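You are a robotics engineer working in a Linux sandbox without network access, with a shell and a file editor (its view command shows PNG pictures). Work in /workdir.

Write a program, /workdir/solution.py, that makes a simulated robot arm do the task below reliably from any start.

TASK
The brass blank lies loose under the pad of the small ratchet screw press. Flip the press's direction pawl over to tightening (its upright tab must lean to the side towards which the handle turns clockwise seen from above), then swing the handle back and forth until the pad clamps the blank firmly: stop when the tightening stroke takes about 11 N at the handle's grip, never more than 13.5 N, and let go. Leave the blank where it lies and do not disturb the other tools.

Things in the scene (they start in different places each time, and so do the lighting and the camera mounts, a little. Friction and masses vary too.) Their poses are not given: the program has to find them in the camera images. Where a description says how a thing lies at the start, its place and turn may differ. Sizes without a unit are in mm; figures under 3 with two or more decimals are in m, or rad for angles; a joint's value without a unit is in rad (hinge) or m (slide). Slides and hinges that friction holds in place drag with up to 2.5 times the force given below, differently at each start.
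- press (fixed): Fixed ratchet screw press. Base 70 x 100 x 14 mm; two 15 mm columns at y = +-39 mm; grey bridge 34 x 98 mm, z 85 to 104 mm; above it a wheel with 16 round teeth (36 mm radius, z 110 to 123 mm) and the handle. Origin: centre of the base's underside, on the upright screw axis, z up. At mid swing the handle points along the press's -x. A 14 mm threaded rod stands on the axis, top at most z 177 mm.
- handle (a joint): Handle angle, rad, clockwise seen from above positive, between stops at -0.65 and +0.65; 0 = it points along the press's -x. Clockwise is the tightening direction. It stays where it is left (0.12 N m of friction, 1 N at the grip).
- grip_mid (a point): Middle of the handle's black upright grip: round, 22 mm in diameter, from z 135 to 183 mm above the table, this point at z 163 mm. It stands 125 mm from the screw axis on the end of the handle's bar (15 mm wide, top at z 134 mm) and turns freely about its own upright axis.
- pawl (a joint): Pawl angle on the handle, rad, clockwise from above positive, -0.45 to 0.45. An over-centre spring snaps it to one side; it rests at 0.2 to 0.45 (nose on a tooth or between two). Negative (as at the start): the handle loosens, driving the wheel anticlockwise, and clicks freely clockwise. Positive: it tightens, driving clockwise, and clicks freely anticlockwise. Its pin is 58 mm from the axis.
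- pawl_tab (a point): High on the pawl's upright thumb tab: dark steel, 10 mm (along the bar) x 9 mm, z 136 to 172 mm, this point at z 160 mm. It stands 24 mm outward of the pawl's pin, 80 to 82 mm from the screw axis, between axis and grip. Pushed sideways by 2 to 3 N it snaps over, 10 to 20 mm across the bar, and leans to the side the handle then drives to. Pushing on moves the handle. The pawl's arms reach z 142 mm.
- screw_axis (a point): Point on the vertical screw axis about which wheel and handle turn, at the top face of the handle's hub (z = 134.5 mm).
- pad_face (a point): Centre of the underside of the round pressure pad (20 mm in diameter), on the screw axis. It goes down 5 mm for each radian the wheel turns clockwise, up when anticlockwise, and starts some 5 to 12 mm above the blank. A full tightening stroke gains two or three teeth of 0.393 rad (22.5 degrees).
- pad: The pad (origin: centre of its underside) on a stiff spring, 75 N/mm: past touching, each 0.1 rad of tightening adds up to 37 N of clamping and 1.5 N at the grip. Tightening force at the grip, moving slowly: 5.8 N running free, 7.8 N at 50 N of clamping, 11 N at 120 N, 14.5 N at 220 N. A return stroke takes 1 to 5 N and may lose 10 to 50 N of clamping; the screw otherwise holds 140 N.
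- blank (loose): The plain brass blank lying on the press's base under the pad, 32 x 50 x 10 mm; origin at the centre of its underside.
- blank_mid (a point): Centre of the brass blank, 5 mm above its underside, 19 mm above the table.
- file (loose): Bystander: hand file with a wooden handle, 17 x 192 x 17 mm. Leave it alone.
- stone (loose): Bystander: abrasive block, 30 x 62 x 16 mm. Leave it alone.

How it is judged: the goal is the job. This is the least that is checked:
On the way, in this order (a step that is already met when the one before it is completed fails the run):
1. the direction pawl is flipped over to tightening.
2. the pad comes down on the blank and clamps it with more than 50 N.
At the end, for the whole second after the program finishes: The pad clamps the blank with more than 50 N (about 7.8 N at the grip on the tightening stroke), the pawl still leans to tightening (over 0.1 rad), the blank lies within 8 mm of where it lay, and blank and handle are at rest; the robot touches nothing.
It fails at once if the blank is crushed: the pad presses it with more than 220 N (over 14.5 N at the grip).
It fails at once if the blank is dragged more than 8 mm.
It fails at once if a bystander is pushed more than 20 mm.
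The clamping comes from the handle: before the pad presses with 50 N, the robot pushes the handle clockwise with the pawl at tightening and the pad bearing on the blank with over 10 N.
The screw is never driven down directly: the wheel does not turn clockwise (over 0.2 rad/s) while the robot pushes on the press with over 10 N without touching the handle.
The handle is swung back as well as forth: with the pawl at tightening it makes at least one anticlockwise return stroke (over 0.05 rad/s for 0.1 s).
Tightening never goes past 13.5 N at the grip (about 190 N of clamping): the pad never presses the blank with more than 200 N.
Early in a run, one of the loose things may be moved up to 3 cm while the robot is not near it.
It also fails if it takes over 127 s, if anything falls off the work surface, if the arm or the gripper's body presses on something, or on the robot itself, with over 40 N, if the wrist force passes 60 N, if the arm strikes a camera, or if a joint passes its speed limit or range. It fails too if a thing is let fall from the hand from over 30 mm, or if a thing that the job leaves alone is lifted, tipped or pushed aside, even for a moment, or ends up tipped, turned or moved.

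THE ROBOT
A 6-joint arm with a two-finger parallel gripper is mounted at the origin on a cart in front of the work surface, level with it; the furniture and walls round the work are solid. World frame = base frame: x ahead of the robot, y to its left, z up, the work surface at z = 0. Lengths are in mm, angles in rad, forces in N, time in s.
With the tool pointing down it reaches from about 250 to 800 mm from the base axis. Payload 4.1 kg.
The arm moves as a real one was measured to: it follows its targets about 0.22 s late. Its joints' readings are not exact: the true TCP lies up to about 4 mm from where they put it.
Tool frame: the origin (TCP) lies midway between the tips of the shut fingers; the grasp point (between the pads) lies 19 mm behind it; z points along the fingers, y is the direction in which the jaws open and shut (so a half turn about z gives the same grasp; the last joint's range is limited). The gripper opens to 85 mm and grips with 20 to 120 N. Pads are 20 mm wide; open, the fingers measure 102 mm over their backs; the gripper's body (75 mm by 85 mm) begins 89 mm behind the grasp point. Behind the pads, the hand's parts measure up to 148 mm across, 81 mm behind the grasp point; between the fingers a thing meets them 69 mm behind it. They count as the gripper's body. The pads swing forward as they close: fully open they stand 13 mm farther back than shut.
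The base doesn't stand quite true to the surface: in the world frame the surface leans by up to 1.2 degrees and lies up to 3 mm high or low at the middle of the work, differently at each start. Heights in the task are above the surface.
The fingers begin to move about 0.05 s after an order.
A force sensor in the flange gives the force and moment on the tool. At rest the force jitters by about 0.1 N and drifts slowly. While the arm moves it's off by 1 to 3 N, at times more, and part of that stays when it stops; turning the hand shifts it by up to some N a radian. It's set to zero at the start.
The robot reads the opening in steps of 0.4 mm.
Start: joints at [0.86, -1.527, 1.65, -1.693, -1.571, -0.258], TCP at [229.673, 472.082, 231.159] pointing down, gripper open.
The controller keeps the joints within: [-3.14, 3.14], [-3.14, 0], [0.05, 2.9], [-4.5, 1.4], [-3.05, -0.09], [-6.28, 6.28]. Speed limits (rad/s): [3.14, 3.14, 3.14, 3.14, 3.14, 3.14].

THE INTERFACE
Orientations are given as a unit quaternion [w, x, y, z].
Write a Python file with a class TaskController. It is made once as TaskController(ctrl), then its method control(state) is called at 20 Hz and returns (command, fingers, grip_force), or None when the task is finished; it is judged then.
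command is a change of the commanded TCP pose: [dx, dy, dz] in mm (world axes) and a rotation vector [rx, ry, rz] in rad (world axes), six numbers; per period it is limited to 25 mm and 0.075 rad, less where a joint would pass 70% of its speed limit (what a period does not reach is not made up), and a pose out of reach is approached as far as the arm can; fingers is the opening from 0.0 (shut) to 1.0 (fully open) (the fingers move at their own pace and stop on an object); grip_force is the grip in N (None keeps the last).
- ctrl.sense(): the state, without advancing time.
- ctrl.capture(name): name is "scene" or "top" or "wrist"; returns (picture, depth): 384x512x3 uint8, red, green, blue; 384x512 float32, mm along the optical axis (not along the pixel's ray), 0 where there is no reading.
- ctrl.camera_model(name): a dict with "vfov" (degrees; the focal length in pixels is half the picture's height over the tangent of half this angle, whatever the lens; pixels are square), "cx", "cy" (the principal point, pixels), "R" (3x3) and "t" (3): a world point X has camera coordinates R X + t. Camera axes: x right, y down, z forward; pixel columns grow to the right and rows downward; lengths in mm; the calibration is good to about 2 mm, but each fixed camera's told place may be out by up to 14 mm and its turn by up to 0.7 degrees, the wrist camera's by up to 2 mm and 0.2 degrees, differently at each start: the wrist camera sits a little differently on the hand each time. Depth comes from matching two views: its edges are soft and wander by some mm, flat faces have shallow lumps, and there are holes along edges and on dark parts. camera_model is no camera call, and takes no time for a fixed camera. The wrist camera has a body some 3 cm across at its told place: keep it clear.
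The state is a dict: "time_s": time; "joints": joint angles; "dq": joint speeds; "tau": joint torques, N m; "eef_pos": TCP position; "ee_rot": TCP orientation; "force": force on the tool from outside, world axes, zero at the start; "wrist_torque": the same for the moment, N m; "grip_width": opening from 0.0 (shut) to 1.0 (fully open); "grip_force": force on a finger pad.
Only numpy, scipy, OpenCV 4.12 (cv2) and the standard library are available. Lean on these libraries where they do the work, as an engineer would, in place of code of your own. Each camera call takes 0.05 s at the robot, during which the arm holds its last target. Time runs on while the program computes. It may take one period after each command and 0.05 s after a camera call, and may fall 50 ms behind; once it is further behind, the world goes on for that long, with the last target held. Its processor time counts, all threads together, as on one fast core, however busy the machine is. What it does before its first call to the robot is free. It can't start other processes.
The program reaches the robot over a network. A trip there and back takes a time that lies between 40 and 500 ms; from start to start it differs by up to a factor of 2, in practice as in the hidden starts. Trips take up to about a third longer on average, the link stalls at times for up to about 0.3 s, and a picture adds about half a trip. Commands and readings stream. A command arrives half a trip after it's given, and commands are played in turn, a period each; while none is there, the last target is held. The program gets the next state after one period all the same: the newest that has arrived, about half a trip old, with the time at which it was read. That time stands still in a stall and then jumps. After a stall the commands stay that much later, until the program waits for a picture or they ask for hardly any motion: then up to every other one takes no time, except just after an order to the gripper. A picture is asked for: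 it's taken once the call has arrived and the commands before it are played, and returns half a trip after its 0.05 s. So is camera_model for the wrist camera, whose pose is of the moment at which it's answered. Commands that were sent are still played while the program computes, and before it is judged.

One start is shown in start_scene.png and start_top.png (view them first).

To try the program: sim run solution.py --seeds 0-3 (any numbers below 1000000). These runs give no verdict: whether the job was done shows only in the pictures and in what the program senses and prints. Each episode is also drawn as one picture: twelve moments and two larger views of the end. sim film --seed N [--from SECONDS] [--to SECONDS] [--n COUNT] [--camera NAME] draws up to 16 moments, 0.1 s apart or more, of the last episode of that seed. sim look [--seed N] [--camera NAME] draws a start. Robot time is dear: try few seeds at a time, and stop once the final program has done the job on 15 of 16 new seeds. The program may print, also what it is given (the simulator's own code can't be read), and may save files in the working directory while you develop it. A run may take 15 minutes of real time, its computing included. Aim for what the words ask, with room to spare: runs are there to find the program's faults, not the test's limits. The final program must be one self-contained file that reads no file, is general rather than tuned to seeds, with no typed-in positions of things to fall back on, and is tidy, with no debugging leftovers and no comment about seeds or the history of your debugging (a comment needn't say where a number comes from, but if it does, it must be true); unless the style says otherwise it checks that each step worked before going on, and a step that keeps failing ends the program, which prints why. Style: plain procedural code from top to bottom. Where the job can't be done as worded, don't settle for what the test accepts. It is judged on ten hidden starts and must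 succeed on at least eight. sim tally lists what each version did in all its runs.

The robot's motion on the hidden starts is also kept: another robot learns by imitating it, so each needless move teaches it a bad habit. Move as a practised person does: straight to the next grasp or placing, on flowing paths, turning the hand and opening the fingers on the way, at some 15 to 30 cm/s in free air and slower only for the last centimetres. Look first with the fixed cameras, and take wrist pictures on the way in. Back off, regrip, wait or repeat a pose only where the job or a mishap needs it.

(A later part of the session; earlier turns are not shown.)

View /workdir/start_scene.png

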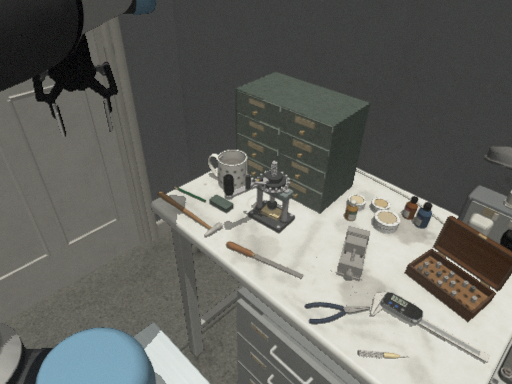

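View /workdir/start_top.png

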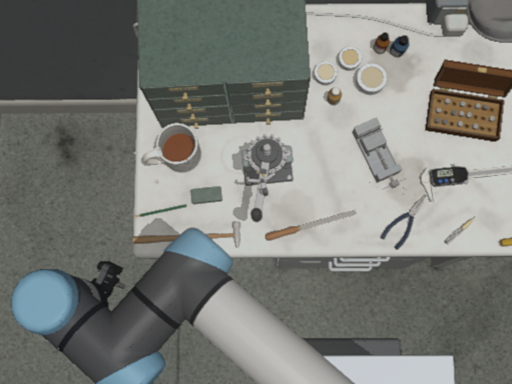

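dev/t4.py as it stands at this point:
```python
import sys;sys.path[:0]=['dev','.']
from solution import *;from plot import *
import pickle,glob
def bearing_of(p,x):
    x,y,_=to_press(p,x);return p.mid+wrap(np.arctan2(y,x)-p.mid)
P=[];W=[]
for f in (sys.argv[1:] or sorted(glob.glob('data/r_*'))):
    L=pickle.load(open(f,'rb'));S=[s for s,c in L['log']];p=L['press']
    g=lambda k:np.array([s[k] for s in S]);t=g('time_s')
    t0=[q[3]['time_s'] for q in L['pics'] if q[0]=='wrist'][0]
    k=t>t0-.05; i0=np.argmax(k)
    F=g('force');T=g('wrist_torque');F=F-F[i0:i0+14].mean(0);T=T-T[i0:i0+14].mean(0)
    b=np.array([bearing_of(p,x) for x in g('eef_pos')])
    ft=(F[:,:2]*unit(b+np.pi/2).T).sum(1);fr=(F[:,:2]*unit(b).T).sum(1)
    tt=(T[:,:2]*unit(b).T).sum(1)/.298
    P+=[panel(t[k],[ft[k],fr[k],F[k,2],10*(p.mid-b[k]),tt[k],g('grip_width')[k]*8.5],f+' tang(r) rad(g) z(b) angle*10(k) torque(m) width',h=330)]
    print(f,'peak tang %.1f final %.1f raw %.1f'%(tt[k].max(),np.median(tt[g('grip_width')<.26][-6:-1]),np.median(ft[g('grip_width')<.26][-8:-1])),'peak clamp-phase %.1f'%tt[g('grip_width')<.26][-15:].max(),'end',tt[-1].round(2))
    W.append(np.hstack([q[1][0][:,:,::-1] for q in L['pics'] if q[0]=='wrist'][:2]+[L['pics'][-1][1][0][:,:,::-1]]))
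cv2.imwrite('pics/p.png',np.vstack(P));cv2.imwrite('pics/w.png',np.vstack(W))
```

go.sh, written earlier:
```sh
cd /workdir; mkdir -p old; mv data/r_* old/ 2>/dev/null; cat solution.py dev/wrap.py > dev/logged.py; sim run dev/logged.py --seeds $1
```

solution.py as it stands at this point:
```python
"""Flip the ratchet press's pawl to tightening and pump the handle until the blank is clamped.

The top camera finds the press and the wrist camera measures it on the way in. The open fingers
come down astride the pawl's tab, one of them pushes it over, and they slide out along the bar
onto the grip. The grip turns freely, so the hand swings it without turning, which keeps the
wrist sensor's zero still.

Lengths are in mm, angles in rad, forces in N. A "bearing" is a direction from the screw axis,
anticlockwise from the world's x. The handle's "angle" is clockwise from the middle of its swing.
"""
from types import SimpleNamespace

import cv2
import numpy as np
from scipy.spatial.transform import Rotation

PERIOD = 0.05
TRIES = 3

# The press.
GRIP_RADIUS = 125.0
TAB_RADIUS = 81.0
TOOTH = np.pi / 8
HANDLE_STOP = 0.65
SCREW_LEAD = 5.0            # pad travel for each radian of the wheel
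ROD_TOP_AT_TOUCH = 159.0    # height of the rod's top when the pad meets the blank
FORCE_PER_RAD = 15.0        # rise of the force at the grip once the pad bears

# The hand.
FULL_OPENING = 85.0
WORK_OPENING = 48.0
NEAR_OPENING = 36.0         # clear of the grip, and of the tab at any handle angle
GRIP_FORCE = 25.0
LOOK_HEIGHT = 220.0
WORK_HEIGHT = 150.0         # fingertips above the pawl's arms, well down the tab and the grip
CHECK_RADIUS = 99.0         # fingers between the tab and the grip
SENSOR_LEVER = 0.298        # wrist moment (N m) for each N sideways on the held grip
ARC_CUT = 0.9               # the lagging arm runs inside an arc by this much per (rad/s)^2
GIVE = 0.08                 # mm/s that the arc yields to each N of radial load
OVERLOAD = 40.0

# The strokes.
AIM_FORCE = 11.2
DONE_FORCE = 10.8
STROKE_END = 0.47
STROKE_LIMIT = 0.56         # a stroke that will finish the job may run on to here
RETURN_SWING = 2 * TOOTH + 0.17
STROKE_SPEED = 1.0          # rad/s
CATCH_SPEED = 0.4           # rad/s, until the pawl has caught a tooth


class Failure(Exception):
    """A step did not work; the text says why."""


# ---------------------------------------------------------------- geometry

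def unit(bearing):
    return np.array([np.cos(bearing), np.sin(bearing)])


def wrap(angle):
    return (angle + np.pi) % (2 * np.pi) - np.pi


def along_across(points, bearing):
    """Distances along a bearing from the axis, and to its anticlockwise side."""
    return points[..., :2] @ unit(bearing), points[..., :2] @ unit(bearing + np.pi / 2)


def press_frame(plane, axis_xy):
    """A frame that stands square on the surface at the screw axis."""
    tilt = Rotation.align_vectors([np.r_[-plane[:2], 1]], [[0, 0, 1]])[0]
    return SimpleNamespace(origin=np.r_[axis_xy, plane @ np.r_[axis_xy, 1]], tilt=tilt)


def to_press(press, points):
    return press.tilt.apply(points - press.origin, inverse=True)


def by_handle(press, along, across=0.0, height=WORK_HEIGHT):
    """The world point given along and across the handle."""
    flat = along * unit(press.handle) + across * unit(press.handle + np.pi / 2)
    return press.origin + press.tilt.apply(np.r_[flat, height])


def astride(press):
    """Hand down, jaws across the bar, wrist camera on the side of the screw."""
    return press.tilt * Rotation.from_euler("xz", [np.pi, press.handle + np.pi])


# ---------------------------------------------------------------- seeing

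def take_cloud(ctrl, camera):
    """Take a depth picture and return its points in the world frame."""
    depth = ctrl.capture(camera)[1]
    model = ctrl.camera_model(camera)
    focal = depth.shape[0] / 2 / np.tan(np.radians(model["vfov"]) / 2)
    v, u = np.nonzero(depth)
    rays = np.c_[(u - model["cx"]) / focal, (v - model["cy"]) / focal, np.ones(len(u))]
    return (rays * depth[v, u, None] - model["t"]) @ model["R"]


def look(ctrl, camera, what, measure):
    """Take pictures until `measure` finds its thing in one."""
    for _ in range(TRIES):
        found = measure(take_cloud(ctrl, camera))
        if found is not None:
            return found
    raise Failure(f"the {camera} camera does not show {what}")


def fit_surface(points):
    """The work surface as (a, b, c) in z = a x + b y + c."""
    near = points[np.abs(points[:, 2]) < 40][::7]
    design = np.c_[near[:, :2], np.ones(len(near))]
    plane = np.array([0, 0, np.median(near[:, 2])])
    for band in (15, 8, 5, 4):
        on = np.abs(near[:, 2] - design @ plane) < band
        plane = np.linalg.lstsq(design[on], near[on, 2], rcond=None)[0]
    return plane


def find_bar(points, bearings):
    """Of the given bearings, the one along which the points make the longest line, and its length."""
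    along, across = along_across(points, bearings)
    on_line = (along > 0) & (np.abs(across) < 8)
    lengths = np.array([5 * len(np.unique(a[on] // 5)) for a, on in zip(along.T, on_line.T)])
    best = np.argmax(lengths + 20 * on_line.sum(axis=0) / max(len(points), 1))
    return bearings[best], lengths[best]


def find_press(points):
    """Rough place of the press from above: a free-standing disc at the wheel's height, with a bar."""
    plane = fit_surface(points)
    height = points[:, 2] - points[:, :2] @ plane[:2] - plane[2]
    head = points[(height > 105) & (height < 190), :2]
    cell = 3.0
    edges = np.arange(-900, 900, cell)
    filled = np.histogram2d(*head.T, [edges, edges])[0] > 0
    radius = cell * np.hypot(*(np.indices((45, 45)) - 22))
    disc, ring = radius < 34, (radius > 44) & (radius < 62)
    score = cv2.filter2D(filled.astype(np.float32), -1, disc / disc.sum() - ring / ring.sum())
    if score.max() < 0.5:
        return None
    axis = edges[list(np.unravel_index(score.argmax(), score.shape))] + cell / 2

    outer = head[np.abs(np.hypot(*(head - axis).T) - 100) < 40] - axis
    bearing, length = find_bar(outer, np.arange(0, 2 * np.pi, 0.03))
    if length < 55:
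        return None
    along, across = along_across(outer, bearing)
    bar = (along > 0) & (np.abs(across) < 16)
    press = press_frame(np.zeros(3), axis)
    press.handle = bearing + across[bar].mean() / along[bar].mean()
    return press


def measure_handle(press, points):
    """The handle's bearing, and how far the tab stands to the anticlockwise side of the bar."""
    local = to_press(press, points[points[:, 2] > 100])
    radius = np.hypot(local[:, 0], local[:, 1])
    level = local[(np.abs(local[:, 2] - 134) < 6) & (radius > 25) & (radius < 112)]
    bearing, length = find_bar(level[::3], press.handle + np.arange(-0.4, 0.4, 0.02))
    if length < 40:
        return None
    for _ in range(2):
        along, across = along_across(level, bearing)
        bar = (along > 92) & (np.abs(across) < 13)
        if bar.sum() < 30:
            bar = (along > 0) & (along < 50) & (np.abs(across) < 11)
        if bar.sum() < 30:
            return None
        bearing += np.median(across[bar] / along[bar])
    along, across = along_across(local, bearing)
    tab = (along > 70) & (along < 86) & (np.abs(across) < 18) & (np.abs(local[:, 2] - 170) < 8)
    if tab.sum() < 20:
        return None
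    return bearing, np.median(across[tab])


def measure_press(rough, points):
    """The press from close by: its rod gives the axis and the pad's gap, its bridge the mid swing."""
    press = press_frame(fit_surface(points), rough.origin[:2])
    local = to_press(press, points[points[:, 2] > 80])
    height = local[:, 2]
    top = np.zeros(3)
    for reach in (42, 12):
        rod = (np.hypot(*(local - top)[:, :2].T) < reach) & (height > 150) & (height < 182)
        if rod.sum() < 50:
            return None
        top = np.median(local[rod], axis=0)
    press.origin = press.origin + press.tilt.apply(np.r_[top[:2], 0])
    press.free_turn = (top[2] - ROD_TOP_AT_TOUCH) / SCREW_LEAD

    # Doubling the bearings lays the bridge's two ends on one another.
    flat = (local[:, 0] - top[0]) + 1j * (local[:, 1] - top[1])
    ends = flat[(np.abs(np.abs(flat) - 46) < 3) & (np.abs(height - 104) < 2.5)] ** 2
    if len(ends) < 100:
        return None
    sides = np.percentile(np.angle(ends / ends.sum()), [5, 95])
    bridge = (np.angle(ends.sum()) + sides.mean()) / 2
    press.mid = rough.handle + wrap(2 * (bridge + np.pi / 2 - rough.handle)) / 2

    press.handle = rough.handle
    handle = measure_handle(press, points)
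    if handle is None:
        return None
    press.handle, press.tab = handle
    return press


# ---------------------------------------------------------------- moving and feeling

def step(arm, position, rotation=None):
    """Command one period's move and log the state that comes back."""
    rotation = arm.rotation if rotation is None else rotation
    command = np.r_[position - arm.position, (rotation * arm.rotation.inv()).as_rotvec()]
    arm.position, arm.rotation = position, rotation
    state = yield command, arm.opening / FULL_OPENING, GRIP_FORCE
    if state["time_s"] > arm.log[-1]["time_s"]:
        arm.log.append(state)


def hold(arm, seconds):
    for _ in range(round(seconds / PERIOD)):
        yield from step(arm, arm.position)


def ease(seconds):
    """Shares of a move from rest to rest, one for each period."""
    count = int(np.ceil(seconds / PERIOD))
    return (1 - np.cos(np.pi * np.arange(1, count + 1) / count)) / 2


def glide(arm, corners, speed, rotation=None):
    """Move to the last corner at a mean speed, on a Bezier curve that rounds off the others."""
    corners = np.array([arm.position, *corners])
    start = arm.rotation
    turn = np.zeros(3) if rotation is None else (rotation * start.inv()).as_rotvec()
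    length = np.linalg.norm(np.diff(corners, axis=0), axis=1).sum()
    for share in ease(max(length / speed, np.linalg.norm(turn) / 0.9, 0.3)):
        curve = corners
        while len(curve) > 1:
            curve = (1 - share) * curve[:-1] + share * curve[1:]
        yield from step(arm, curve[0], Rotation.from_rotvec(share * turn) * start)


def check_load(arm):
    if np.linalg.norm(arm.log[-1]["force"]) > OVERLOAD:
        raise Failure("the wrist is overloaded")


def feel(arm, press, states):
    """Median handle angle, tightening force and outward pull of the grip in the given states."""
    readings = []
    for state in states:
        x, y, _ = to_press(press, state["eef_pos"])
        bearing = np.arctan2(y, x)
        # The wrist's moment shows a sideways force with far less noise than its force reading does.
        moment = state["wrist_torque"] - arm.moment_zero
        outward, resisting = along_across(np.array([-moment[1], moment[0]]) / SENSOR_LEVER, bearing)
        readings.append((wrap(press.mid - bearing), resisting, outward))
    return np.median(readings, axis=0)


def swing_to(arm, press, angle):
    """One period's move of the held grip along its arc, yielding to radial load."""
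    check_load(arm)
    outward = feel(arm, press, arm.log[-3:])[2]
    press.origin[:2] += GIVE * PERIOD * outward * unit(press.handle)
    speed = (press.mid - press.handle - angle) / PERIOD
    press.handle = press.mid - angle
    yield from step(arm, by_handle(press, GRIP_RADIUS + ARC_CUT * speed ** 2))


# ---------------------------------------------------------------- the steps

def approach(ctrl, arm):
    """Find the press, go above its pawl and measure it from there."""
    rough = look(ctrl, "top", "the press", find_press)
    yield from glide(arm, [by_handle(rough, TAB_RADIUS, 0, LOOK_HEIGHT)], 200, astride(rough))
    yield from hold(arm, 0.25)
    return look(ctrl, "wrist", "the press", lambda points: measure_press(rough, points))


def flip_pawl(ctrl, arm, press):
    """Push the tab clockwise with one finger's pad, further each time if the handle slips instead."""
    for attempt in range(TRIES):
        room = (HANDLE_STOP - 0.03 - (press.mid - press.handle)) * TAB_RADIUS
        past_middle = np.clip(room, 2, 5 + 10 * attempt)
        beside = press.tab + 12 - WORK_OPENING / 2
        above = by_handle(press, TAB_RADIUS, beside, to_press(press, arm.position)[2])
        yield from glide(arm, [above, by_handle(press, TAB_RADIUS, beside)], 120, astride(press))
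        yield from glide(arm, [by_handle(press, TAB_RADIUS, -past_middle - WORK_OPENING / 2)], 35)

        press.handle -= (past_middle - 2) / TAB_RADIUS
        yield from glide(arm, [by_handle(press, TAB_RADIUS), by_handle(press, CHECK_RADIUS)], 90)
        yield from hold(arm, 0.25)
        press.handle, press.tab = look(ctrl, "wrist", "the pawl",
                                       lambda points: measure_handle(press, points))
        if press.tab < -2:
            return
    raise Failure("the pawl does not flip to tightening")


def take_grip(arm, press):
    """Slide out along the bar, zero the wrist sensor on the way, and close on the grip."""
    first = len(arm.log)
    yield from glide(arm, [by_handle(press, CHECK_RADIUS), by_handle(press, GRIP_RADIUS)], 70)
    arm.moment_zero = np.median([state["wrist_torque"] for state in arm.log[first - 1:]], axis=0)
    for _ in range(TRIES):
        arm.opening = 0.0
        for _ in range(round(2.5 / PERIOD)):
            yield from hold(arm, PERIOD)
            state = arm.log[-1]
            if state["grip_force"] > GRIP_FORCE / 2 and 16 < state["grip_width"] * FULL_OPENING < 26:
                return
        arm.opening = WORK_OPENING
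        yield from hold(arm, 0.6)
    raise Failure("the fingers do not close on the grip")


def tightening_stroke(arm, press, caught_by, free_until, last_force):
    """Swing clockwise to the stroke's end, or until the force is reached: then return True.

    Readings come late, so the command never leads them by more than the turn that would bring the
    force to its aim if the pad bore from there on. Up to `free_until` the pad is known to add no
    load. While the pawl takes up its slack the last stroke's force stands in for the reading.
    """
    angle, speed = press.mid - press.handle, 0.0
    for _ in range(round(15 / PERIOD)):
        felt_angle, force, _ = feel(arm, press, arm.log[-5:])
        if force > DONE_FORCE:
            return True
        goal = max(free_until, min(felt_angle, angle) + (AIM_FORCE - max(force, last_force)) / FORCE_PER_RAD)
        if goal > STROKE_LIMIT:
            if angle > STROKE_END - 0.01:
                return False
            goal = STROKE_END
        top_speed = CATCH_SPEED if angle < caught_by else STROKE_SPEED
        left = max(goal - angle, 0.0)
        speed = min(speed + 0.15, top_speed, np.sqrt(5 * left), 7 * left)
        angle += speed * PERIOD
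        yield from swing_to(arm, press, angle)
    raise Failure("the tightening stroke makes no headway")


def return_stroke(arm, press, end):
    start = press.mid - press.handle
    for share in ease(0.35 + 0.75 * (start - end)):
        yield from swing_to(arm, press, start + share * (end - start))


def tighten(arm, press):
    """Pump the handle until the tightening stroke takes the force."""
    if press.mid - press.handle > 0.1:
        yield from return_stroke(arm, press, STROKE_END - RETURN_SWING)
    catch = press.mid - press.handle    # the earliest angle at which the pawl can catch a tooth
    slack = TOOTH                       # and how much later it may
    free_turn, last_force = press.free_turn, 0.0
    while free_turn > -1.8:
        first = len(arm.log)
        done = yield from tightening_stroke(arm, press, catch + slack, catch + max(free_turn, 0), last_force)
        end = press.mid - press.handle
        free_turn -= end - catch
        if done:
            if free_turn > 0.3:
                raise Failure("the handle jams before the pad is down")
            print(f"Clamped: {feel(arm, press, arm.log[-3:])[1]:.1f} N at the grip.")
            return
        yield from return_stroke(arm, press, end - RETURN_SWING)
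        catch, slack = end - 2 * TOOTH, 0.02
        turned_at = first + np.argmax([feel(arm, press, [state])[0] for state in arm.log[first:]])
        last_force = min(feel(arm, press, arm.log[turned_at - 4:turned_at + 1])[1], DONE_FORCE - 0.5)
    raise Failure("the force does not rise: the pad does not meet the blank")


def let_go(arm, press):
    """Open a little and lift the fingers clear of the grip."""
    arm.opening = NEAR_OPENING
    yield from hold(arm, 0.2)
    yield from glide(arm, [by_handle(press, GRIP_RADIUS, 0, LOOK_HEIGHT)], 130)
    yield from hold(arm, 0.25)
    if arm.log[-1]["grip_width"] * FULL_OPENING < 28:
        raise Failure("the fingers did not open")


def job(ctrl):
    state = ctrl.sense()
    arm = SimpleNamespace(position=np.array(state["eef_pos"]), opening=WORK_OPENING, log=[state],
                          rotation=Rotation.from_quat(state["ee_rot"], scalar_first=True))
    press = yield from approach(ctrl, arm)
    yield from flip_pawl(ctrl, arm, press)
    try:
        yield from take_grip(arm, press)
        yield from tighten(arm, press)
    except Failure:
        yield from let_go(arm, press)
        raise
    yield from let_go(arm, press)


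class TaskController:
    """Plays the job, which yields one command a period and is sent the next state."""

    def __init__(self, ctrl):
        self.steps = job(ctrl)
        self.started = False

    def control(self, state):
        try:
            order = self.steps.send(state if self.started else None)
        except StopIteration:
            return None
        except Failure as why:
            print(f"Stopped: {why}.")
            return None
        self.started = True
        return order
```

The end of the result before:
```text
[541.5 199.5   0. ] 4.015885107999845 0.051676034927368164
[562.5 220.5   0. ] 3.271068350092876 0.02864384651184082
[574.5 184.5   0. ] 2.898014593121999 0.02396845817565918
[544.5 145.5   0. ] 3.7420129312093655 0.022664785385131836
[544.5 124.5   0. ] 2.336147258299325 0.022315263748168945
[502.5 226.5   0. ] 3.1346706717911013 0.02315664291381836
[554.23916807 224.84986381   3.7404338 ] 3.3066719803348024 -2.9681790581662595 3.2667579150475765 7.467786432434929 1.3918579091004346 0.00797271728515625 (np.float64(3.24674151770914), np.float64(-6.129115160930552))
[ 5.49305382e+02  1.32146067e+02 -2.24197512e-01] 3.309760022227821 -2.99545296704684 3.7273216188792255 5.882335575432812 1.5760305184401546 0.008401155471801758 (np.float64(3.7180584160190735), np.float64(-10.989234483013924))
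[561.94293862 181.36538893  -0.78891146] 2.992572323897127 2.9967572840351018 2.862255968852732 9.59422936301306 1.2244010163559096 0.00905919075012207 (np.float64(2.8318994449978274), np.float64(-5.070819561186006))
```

```bash
cd /workdir; python3 - <<'E'
s=open('solution.py').read()
s=s.replace("""    angle, speed = press.mid - press.handle, 0.0
""","""    start = angle = press.mid - press.handle
    speed = 0.0
""")
s=s.replace("""        goal = max(free_until, min(felt_angle, angle) + (AIM""","""        if felt_angle > angle:          # the readings are still of the return stroke
            felt_angle = start
        goal = max(free_until, felt_angle + (AIM""")
s=s.replace("press.free_turn, 0.0","press.free_turn, FREE_FORCE")
s=s.replace("""        last_force = min(feel(arm, press, arm.log[turned_at - 4:turned_at + 1])[1], DONE_FORCE - 0.5)
""","""        last_force = feel(arm, press, arm.log[turned_at - 4:turned_at + 1])[1]
        last_force = np.clip(last_force, FREE_FORCE, DONE_FORCE - 0.5)
""")
s=s.replace("FORCE_PER_RAD = 15.0        # rise of the force at the grip once the pad bears","FREE_FORCE = 5.8            # at the grip, running free\nFORCE_PER_RAD = 15.0        # its rise once the pad bears")
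open('solution.py','w').write(s)
E
bash dev/go.sh 3-6; python3 dev/t4.py
```

View /workdir/pics/p.png

View /workdir/pics/w.png

```text
seed 3: ran (19.29 s)
  peaks (forces smoothed over 0.04 s; joint_speed as a share of its limit): {'wrist_N': 18.84, 'joint_speed': 0.21}
  printed:
    handle -0.326 tab 7.4
    press [539.6 215.9   1.7] rough err [-2. 13.  2.] mid 3.72 angle -0.33 tab 7.4 free 1.20
    handle -0.326 tab -5.8
     stroke [0.07 0.88 5.8 ] end 0.46 False
     stroke [-0.3   0.09  6.52] end 0.46 False
     stroke [-0.3  -0.32  6.64] end 0.01 True
    Clamped: 10.8 N at the grip.
    end t 17.1333
    /workdir/data/r_9_1286.pkl
seed 4: ran (19.61 s)
  peaks (forces smoothed over 0.04 s; joint_speed as a share of its limit): {'wrist_N': 20.04, 'joint_speed': 0.2}
  printed:
    handle -0.202 tab 8.9
    press [5.115e+02 2.197e+02 5.000e-01] rough err [ 9. -4.  0.] mid 2.91 angle -0.20 tab 8.9 free 1.57
    handle -0.210 tab -6.0
     stroke [0.18 1.36 5.8 ] end 0.46 False
     stroke [-0.3   0.57  6.75] end 0.46 False
     stroke [-0.3  -0.21  6.69] end 0.37 True
    Clamped: 11.0 N at the grip.
    end t 17.1333
    /workdir/data/r_11_1285.pkl
seed 5: ran (22.57 s)
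  peaks (forces smoothed over 0.04 s; joint_speed as a share of its limit): {'wrist_N': 22.6, 'joint_speed': 0.26}
  printed:
    handle 0.476 tab 6.5
    press [543.8 124.5  -3.9] rough err [-1.  3. -4.] mid 2.78 angle 0.48 tab 6.5 free 2.36
    handle 0.457 tab -10.8
     stroke [-0.09  1.88  5.8 ] end 0.46 False
     stroke [-0.3   1.09  6.92] end 0.46 False
     stroke [-0.3   0.31  7.02] end 0.53 False
     stroke [-0.24 -0.26  7.66] end -0.03 True
    Clamped: 11.0 N at the grip.
    end t 20.525
    /workdir/data/r_12_1287.pkl
seed 6: ran (19.82 s)
  peaks (forces smoothed over 0.04 s; joint_speed as a share of its limit): {'wrist_N': 28.35, 'joint_speed': 0.21}
  printed:
    handle -0.336 tab 6.4
    press [544.8 141.7   3.8] rough err [-3.  2.  4.] mid 2.96 angle -0.34 tab 6.4 free 1.33
    handle -0.313 tab -8.9
     stroke [0.08 1.02 5.8 ] end 0.46 False
     stroke [-0.3   0.23  6.19] end 0.53 False
     stroke [-0.24 -0.26  6.82] end 0.07 True
    Clamped: 11.3 N at the grip.
    end t 17.4083
    /workdir/data/r_10_1288.pkl
seed 3 drawn, picture: /workdir/pics/film_16_3.png
seed 4 drawn, picture: /workdir/pics/film_16_4.png
seed 5 drawn, picture: /workdir/pics/film_16_5.png
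seed 6 drawn, picture: /workdir/pics/film_16_6.png
4 run
data/r_10_1288.pkl peak tang 11.9 final 11.6 raw 11.2 peak clamp-phase 11.9 end -0.06
data/r_11_1285.pkl peak tang 11.3 final 11.3 raw 12.1 peak clamp-phase 11.3 end -0.07
data/r_12_1287.pkl peak tang 11.3 final 11.1 raw 10.9 peak clamp-phase 11.3 end -0.03
data/r_9_1286.pkl peak tang 11.2 final 11.2 raw 11.1 peak clamp-phase 11.2 end -0.03
```

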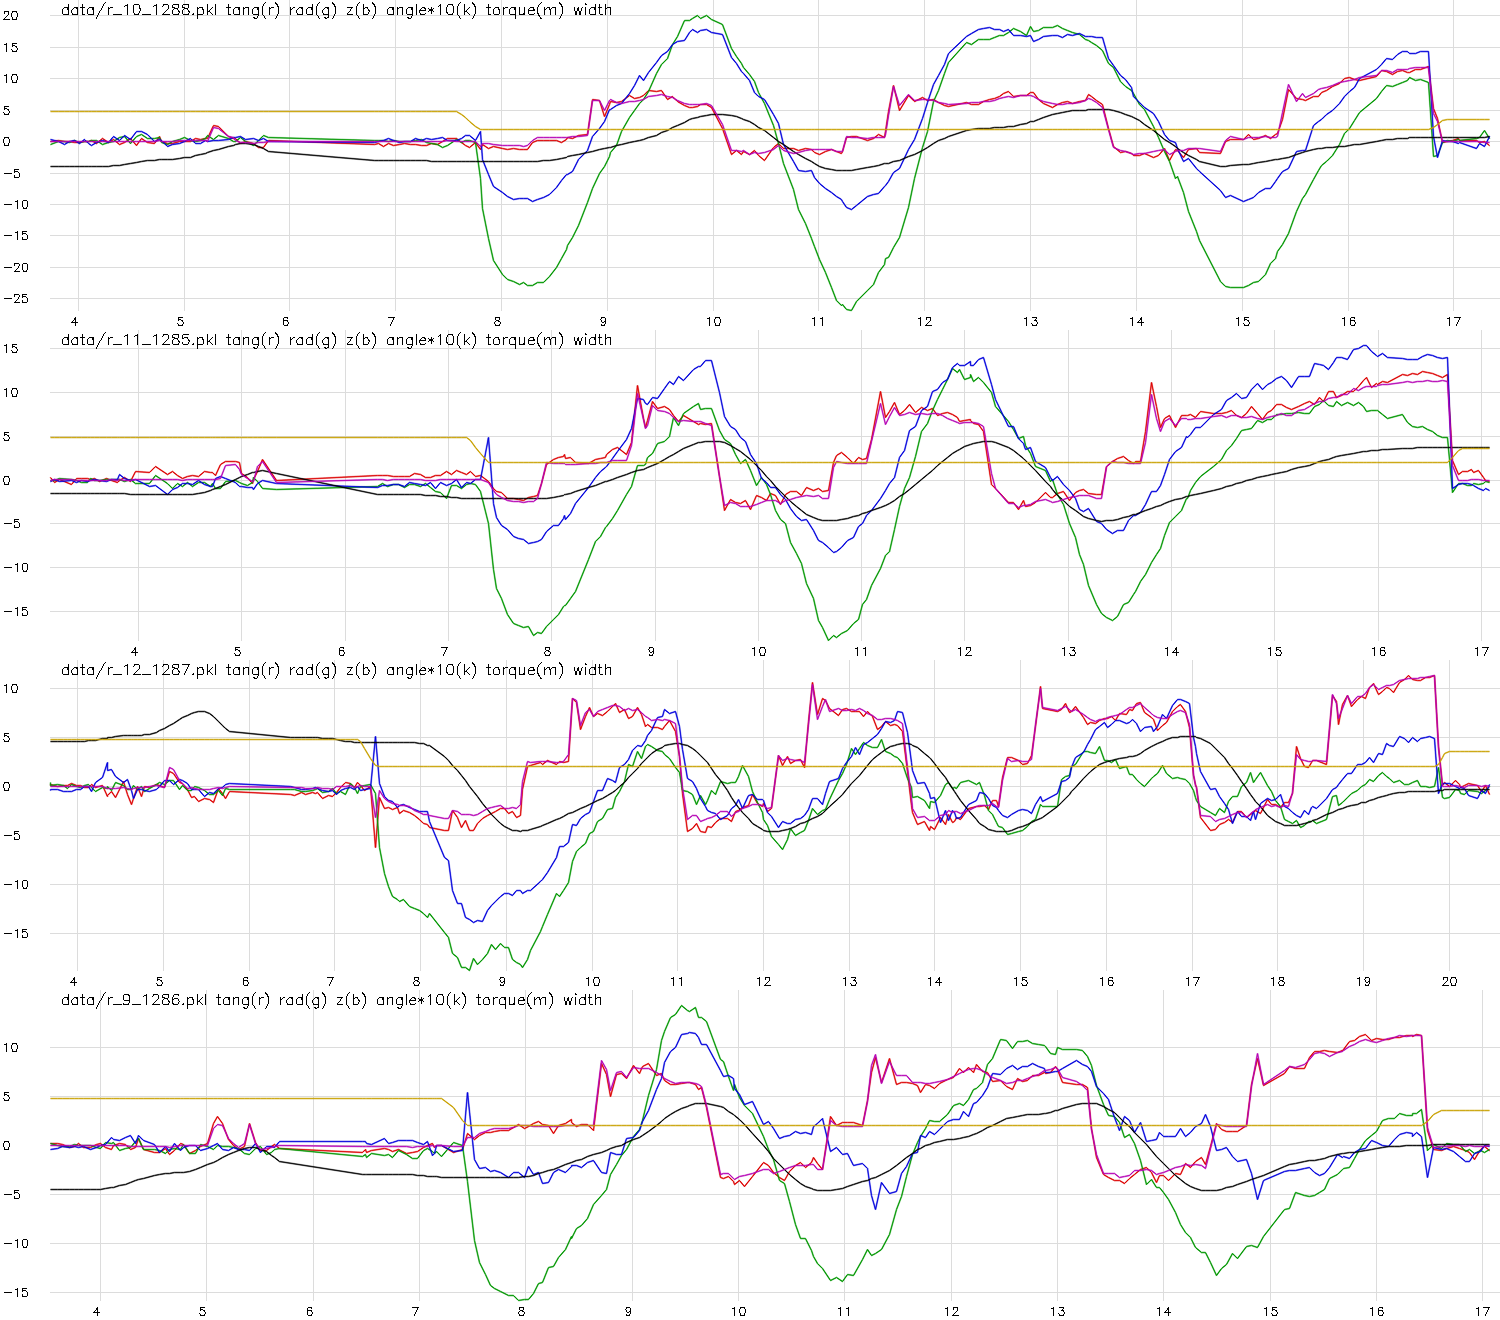

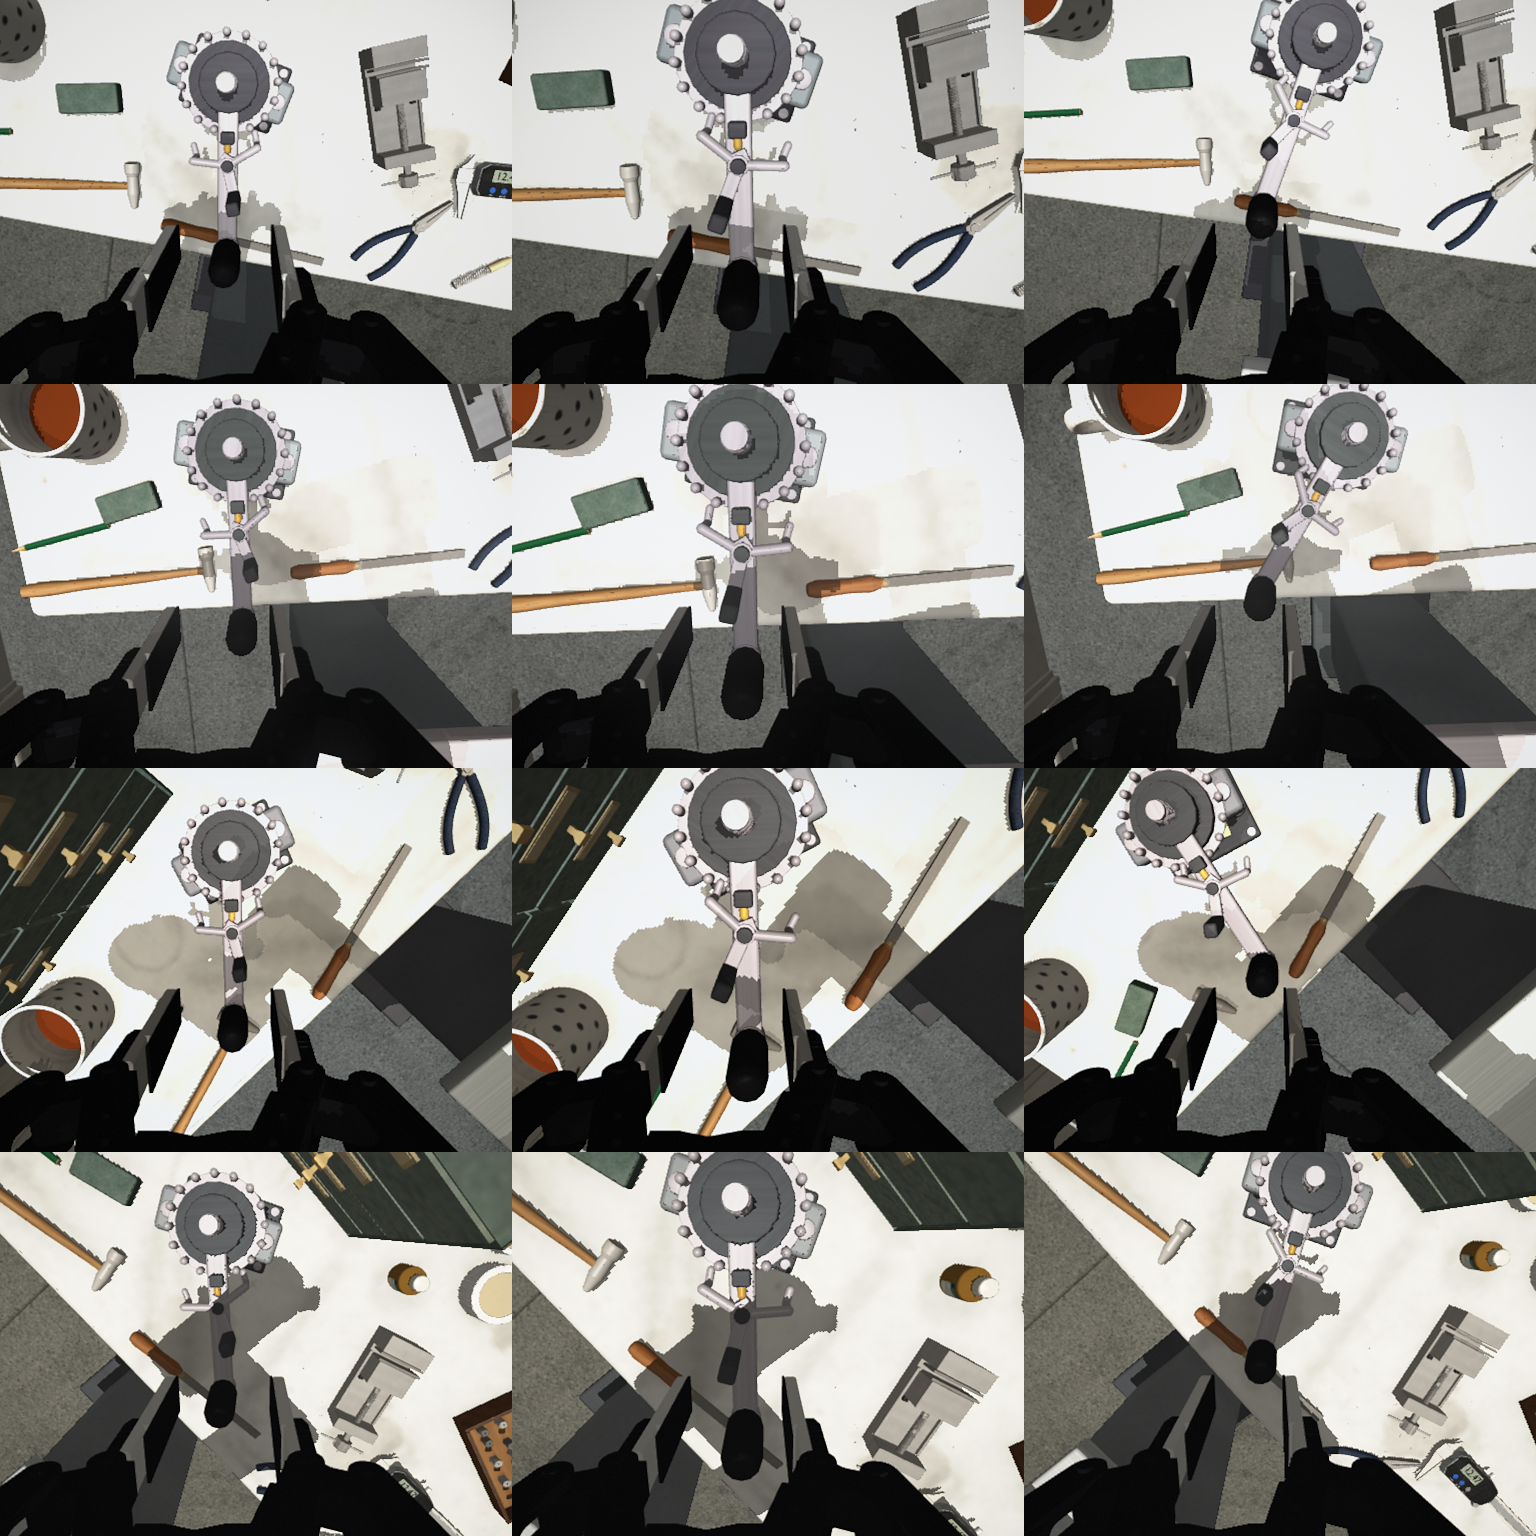

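```bash
cd /workdir; cat > dev/t7.py <<'E'
import sys;sys.path[:0]=['dev','.']
from solution import *
import pickle,glob
for f in sorted(glob.glob('data/r_*')+glob.glob('old/r_*')):
    L=pickle.load(open(f,'rb'));S=[s for s,c in L['log']];p=L['press']
    g=lambda k:np.array([s[k] for s in S]);t=g('time_s')
    T=g('wrist_torque');k=(g('grip_width')<.26);i=np.argmax(k);T=T-np.median(T[i-15:i-6],0);k[:i+8]=0
    X=to_press(p,g('eef_pos'));b=np.arctan2(X[:,1],X[:,0]);a=wrap(p.mid-b);r=np.hypot(X[:,0],X[:,1])-125
    fr=(np.c_[-T[:,1],T[:,0]]/.298*unit(b).T).sum(1)
    A=np.c_[r,np.ones(len(r)),a][k];c=np.linalg.lstsq(A,fr[k],rcond=None)[0]
    y=(r+fr/25)[k];q=np.polyfit(a[k],y,1)
    print(f,c.round(1),'res N',np.std(A@c-fr[k]).round(1),'line',q.round(2),'res mm',np.std(y-np.polyval(q,a[k])).round(2))
E
python3 dev/t7.py
```

```text
data/r_10_1288.pkl [-29.7   7.8 103.1] res N 1.9 line [3.78 0.26] res mm 0.08
data/r_11_1285.pkl [-25.8 -16.9  64.3] res N 1.1 line [ 2.53 -0.66] res mm 0.05
data/r_12_1287.pkl [-24.4  -4.3   7.1] res N 1.2 line [ 0.29 -0.18] res mm 0.05
data/r_9_1286.pkl [-25.8   7.6  54.7] res N 0.6 line [2.16 0.29] res mm 0.02
old/r_10_1144.pkl [-24.5  -2.5  43.6] res N 1.2 line [ 1.77 -0.11] res mm 0.05
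old/r_11_1146.pkl [-23.5   7.   13.5] res N 1.5 line [0.57 0.28] res mm 0.06
old/r_9_1149.pkl [-23.2  -4.3  32.3] res N 1.3 line [ 1.37 -0.19] res mm 0.05
```

```bash
cd /workdir; python3 - <<'E'
s=open('solution.py').read()
def rep(a,b):
    global s
    assert s.count(a)==1,a
    s=s.replace(a,b)
rep("GIVE = 0.08                 # mm/s that the arc yields to each N of radial load","HOLD_STIFFNESS = 25.0       # N/mm between the TCP's reading and the held grip")
a=s.index("def check_load");b=s.index("# ---------------------------------------------------------------- the steps")
s=s[:a]+'''def feel(arm, press, state):
    """The handle's angle, the tightening force, and the radius at which the hand would not strain."""
    x, y, _ = to_press(press, state["eef_pos"])
    bearing = np.arctan2(y, x)
    # The wrist's moment shows a sideways force with far less noise than its force reading does.
    moment = state["wrist_torque"] - arm.moment_zero
    outward, resisting = along_across(np.array([-moment[1], moment[0]]) / SENSOR_LEVER, bearing)
    return wrap(press.mid - bearing), resisting, np.hypot(x, y) + outward / HOLD_STIFFNESS


def swing_to(arm, press, angle):
    """One period's move of the held grip, along the arc that fits what has been felt so far."""
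    if np.linalg.norm(arm.log[-1]["force"]) > OVERLOAD:
        raise Failure("the wrist is overloaded")
    angles, _, radii = np.transpose(arm.felt)
    design = np.c_[np.ones(len(angles)), angles]
    offset, slope = np.linalg.solve(design.T @ design + np.diag([0.5, 0.03]), design.T @ (radii - GRIP_RADIUS))
    speed = (press.mid - press.handle - angle) / PERIOD
    press.handle = press.mid - angle
    count = len(arm.log)
    yield from step(arm, by_handle(press, GRIP_RADIUS + offset + slope * angle + ARC_CUT * speed ** 2))
    arm.felt += [feel(arm, press, state) for state in arm.log[count:]]


'''+s[b:]
rep("""    arm.moment_zero = np""","""    arm.opening = NEAR_OPENING
    yield from hold(arm, 0.25)
    arm.moment_zero = np""")
rep("""FULL_OPENING < 26:
""","""FULL_OPENING < 26:
                arm.felt = [feel(arm, press, state)]
""")
rep("felt_angle, force, _ = feel(arm, press, arm.log[-5:])","felt_angle, force, _ = np.median(arm.felt[-5:], axis=0)")
rep("""        top_speed = CATCH_SPEED if angle < caught_by else STROKE_SPEED
""","""        free_run = free_until - angle if angle > caught_by else 0.0
        top_speed = np.clip(CAREFUL_SPEED + 1.5 * free_run, CAREFUL_SPEED, STROKE_SPEED)
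""")
rep("CATCH_SPEED = 0.4           # rad/s, until the pawl has caught a tooth","CAREFUL_SPEED = 0.4         # rad/s, while the pawl catches a tooth or the pad may touch")
rep("""        first = len(arm.log)
        done =""","""        first = len(arm.felt)
        done =""")
rep("feel(arm, press, arm.log[-3:])[1]:.1f","arm.felt[-1][1]:.1f")
a=s.index("        turned_at =");b=s.index('    raise Failure("the force does not rise')
s=s[:a]+'''        angles, forces, _ = np.transpose(arm.felt[first:])
        turned_at = angles.argmax()
        last_force = np.median(forces[:turned_at + 1][-5:])
        last_force = np.clip(last_force, FREE_FORCE, DONE_FORCE - 0.5)
'''+s[b:]
rep("np.clip(room, 2, 5 + 10 * attempt)","np.clip(room, 2, 6 + 10 * attempt)")
rep("(past_middle - 2) / TAB_RADIUS","max(past_middle - 5, 0) / TAB_RADIUS")
open('solution.py','w').write(s)
E
bash dev/go.sh 6-9; python3 dev/t4.py
```

View /workdir/pics/p.png

```text
seed 6: ran (19.91 s)
  peaks (forces smoothed over 0.04 s; joint_speed as a share of its limit): {'wrist_N': 17.35, 'joint_speed': 0.21}
  printed:
    handle -0.336 tab 6.4
    press [544.8 141.7   3.8] rough err [-3.  2.  4.] mid 2.96 angle -0.34 tab 6.4 free 1.33
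    handle -0.309 tab -8.2
     stroke [0.08 1.02 5.8 ] end 0.46 False
     stroke [-0.31  0.24  5.8 ] end 0.52 False
     stroke [-0.24 -0.26  6.11] end 0.06 True
    Clamped: 11.1 N at the grip.
    end t 17.5
    /workdir/data/r_10_1407.pkl
seed 7: ran (17.46 s, 0.05 s of it while the program computed)
  peaks (forces smoothed over 0.04 s; joint_speed as a share of its limit): {'wrist_N': 15.37, 'joint_speed': 0.2}
  printed:
    handle 0.102 tab 6.9
    press [551.8 185.1   1.2] rough err [-5.  1.  1.] mid 3.28 angle 0.10 tab 6.9 free 1.18
    handle 0.105 tab -8.1
     stroke [-0.09  0.69  5.8 ] end 0.46 False
     stroke [-0.3  -0.09  6.74] end 0.39 True
    Clamped: 11.1 N at the grip.
    end t 15.3833
    /workdir/data/r_9_1411.pkl
seed 8: ran (22.36 s)
  peaks (forces smoothed over 0.04 s; joint_speed as a share of its limit): {'wrist_N': 17.15, 'joint_speed': 0.21}
  printed:
    handle 0.003 tab 7.0
    press [542.6 175.8  -1.3] rough err [-8.  3. -1.] mid 3.16 angle 0.00 tab 7.0 free 2.31
    handle 0.018 tab -7.2
     stroke [0.41 2.32 5.8 ] end 0.46 False
     stroke [-0.3   1.54  6.28] end 0.46 False
     stroke [-0.3   0.75  5.86] end 0.46 False
     stroke [-0.3  -0.03  5.88] end 0.43 True
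    Clamped: 11.4 N at the grip.
    end t 19.8333
    /workdir/data/r_12_1412.pkl
seed 9: ran (21.47 s)
  peaks (forces smoothed over 0.04 s; joint_speed as a share of its limit): {'wrist_N': 15.84, 'joint_speed': 0.21}
  printed:
    handle -0.048 tab 5.6
    press [535.4 145.    0.6] rough err [-15.  -7.   1.] mid 3.32 angle -0.05 tab 5.6 free 2.22
    handle -0.049 tab -8.8
     stroke [0.34 2.17 5.8 ] end 0.46 False
     stroke [-0.3   1.38  5.88] end 0.46 False
     stroke [-0.3  0.6  5.8] end 0.46 False
     stroke [-0.3  -0.19  5.8 ] end 0.45 True
    Clamped: 11.0 N at the grip.
    end t 19.325
    /workdir/data/r_11_1413.pkl
seed 6 drawn, picture: /workdir/pics/film_20_6.png
seed 7 drawn, picture: /workdir/pics/film_20_7.png
seed 8 drawn, picture: /workdir/pics/film_20_8.png
seed 9 drawn, picture: /workdir/pics/film_20_9.png
4 run
data/r_10_1407.pkl peak tang 11.4 final 11.3 raw 11.0 peak clamp-phase 11.4 end -0.0
data/r_11_1413.pkl peak tang 11.3 final 11.2 raw 11.8 peak clamp-phase 11.3 end -0.1
data/r_12_1412.pkl peak tang 11.4 final 11.4 raw 11.1 peak clamp-phase 11.4 end -0.06
data/r_9_1411.pkl peak tang 11.6 final 11.4 raw 12.0 peak clamp-phase 11.6 end 0.14
```

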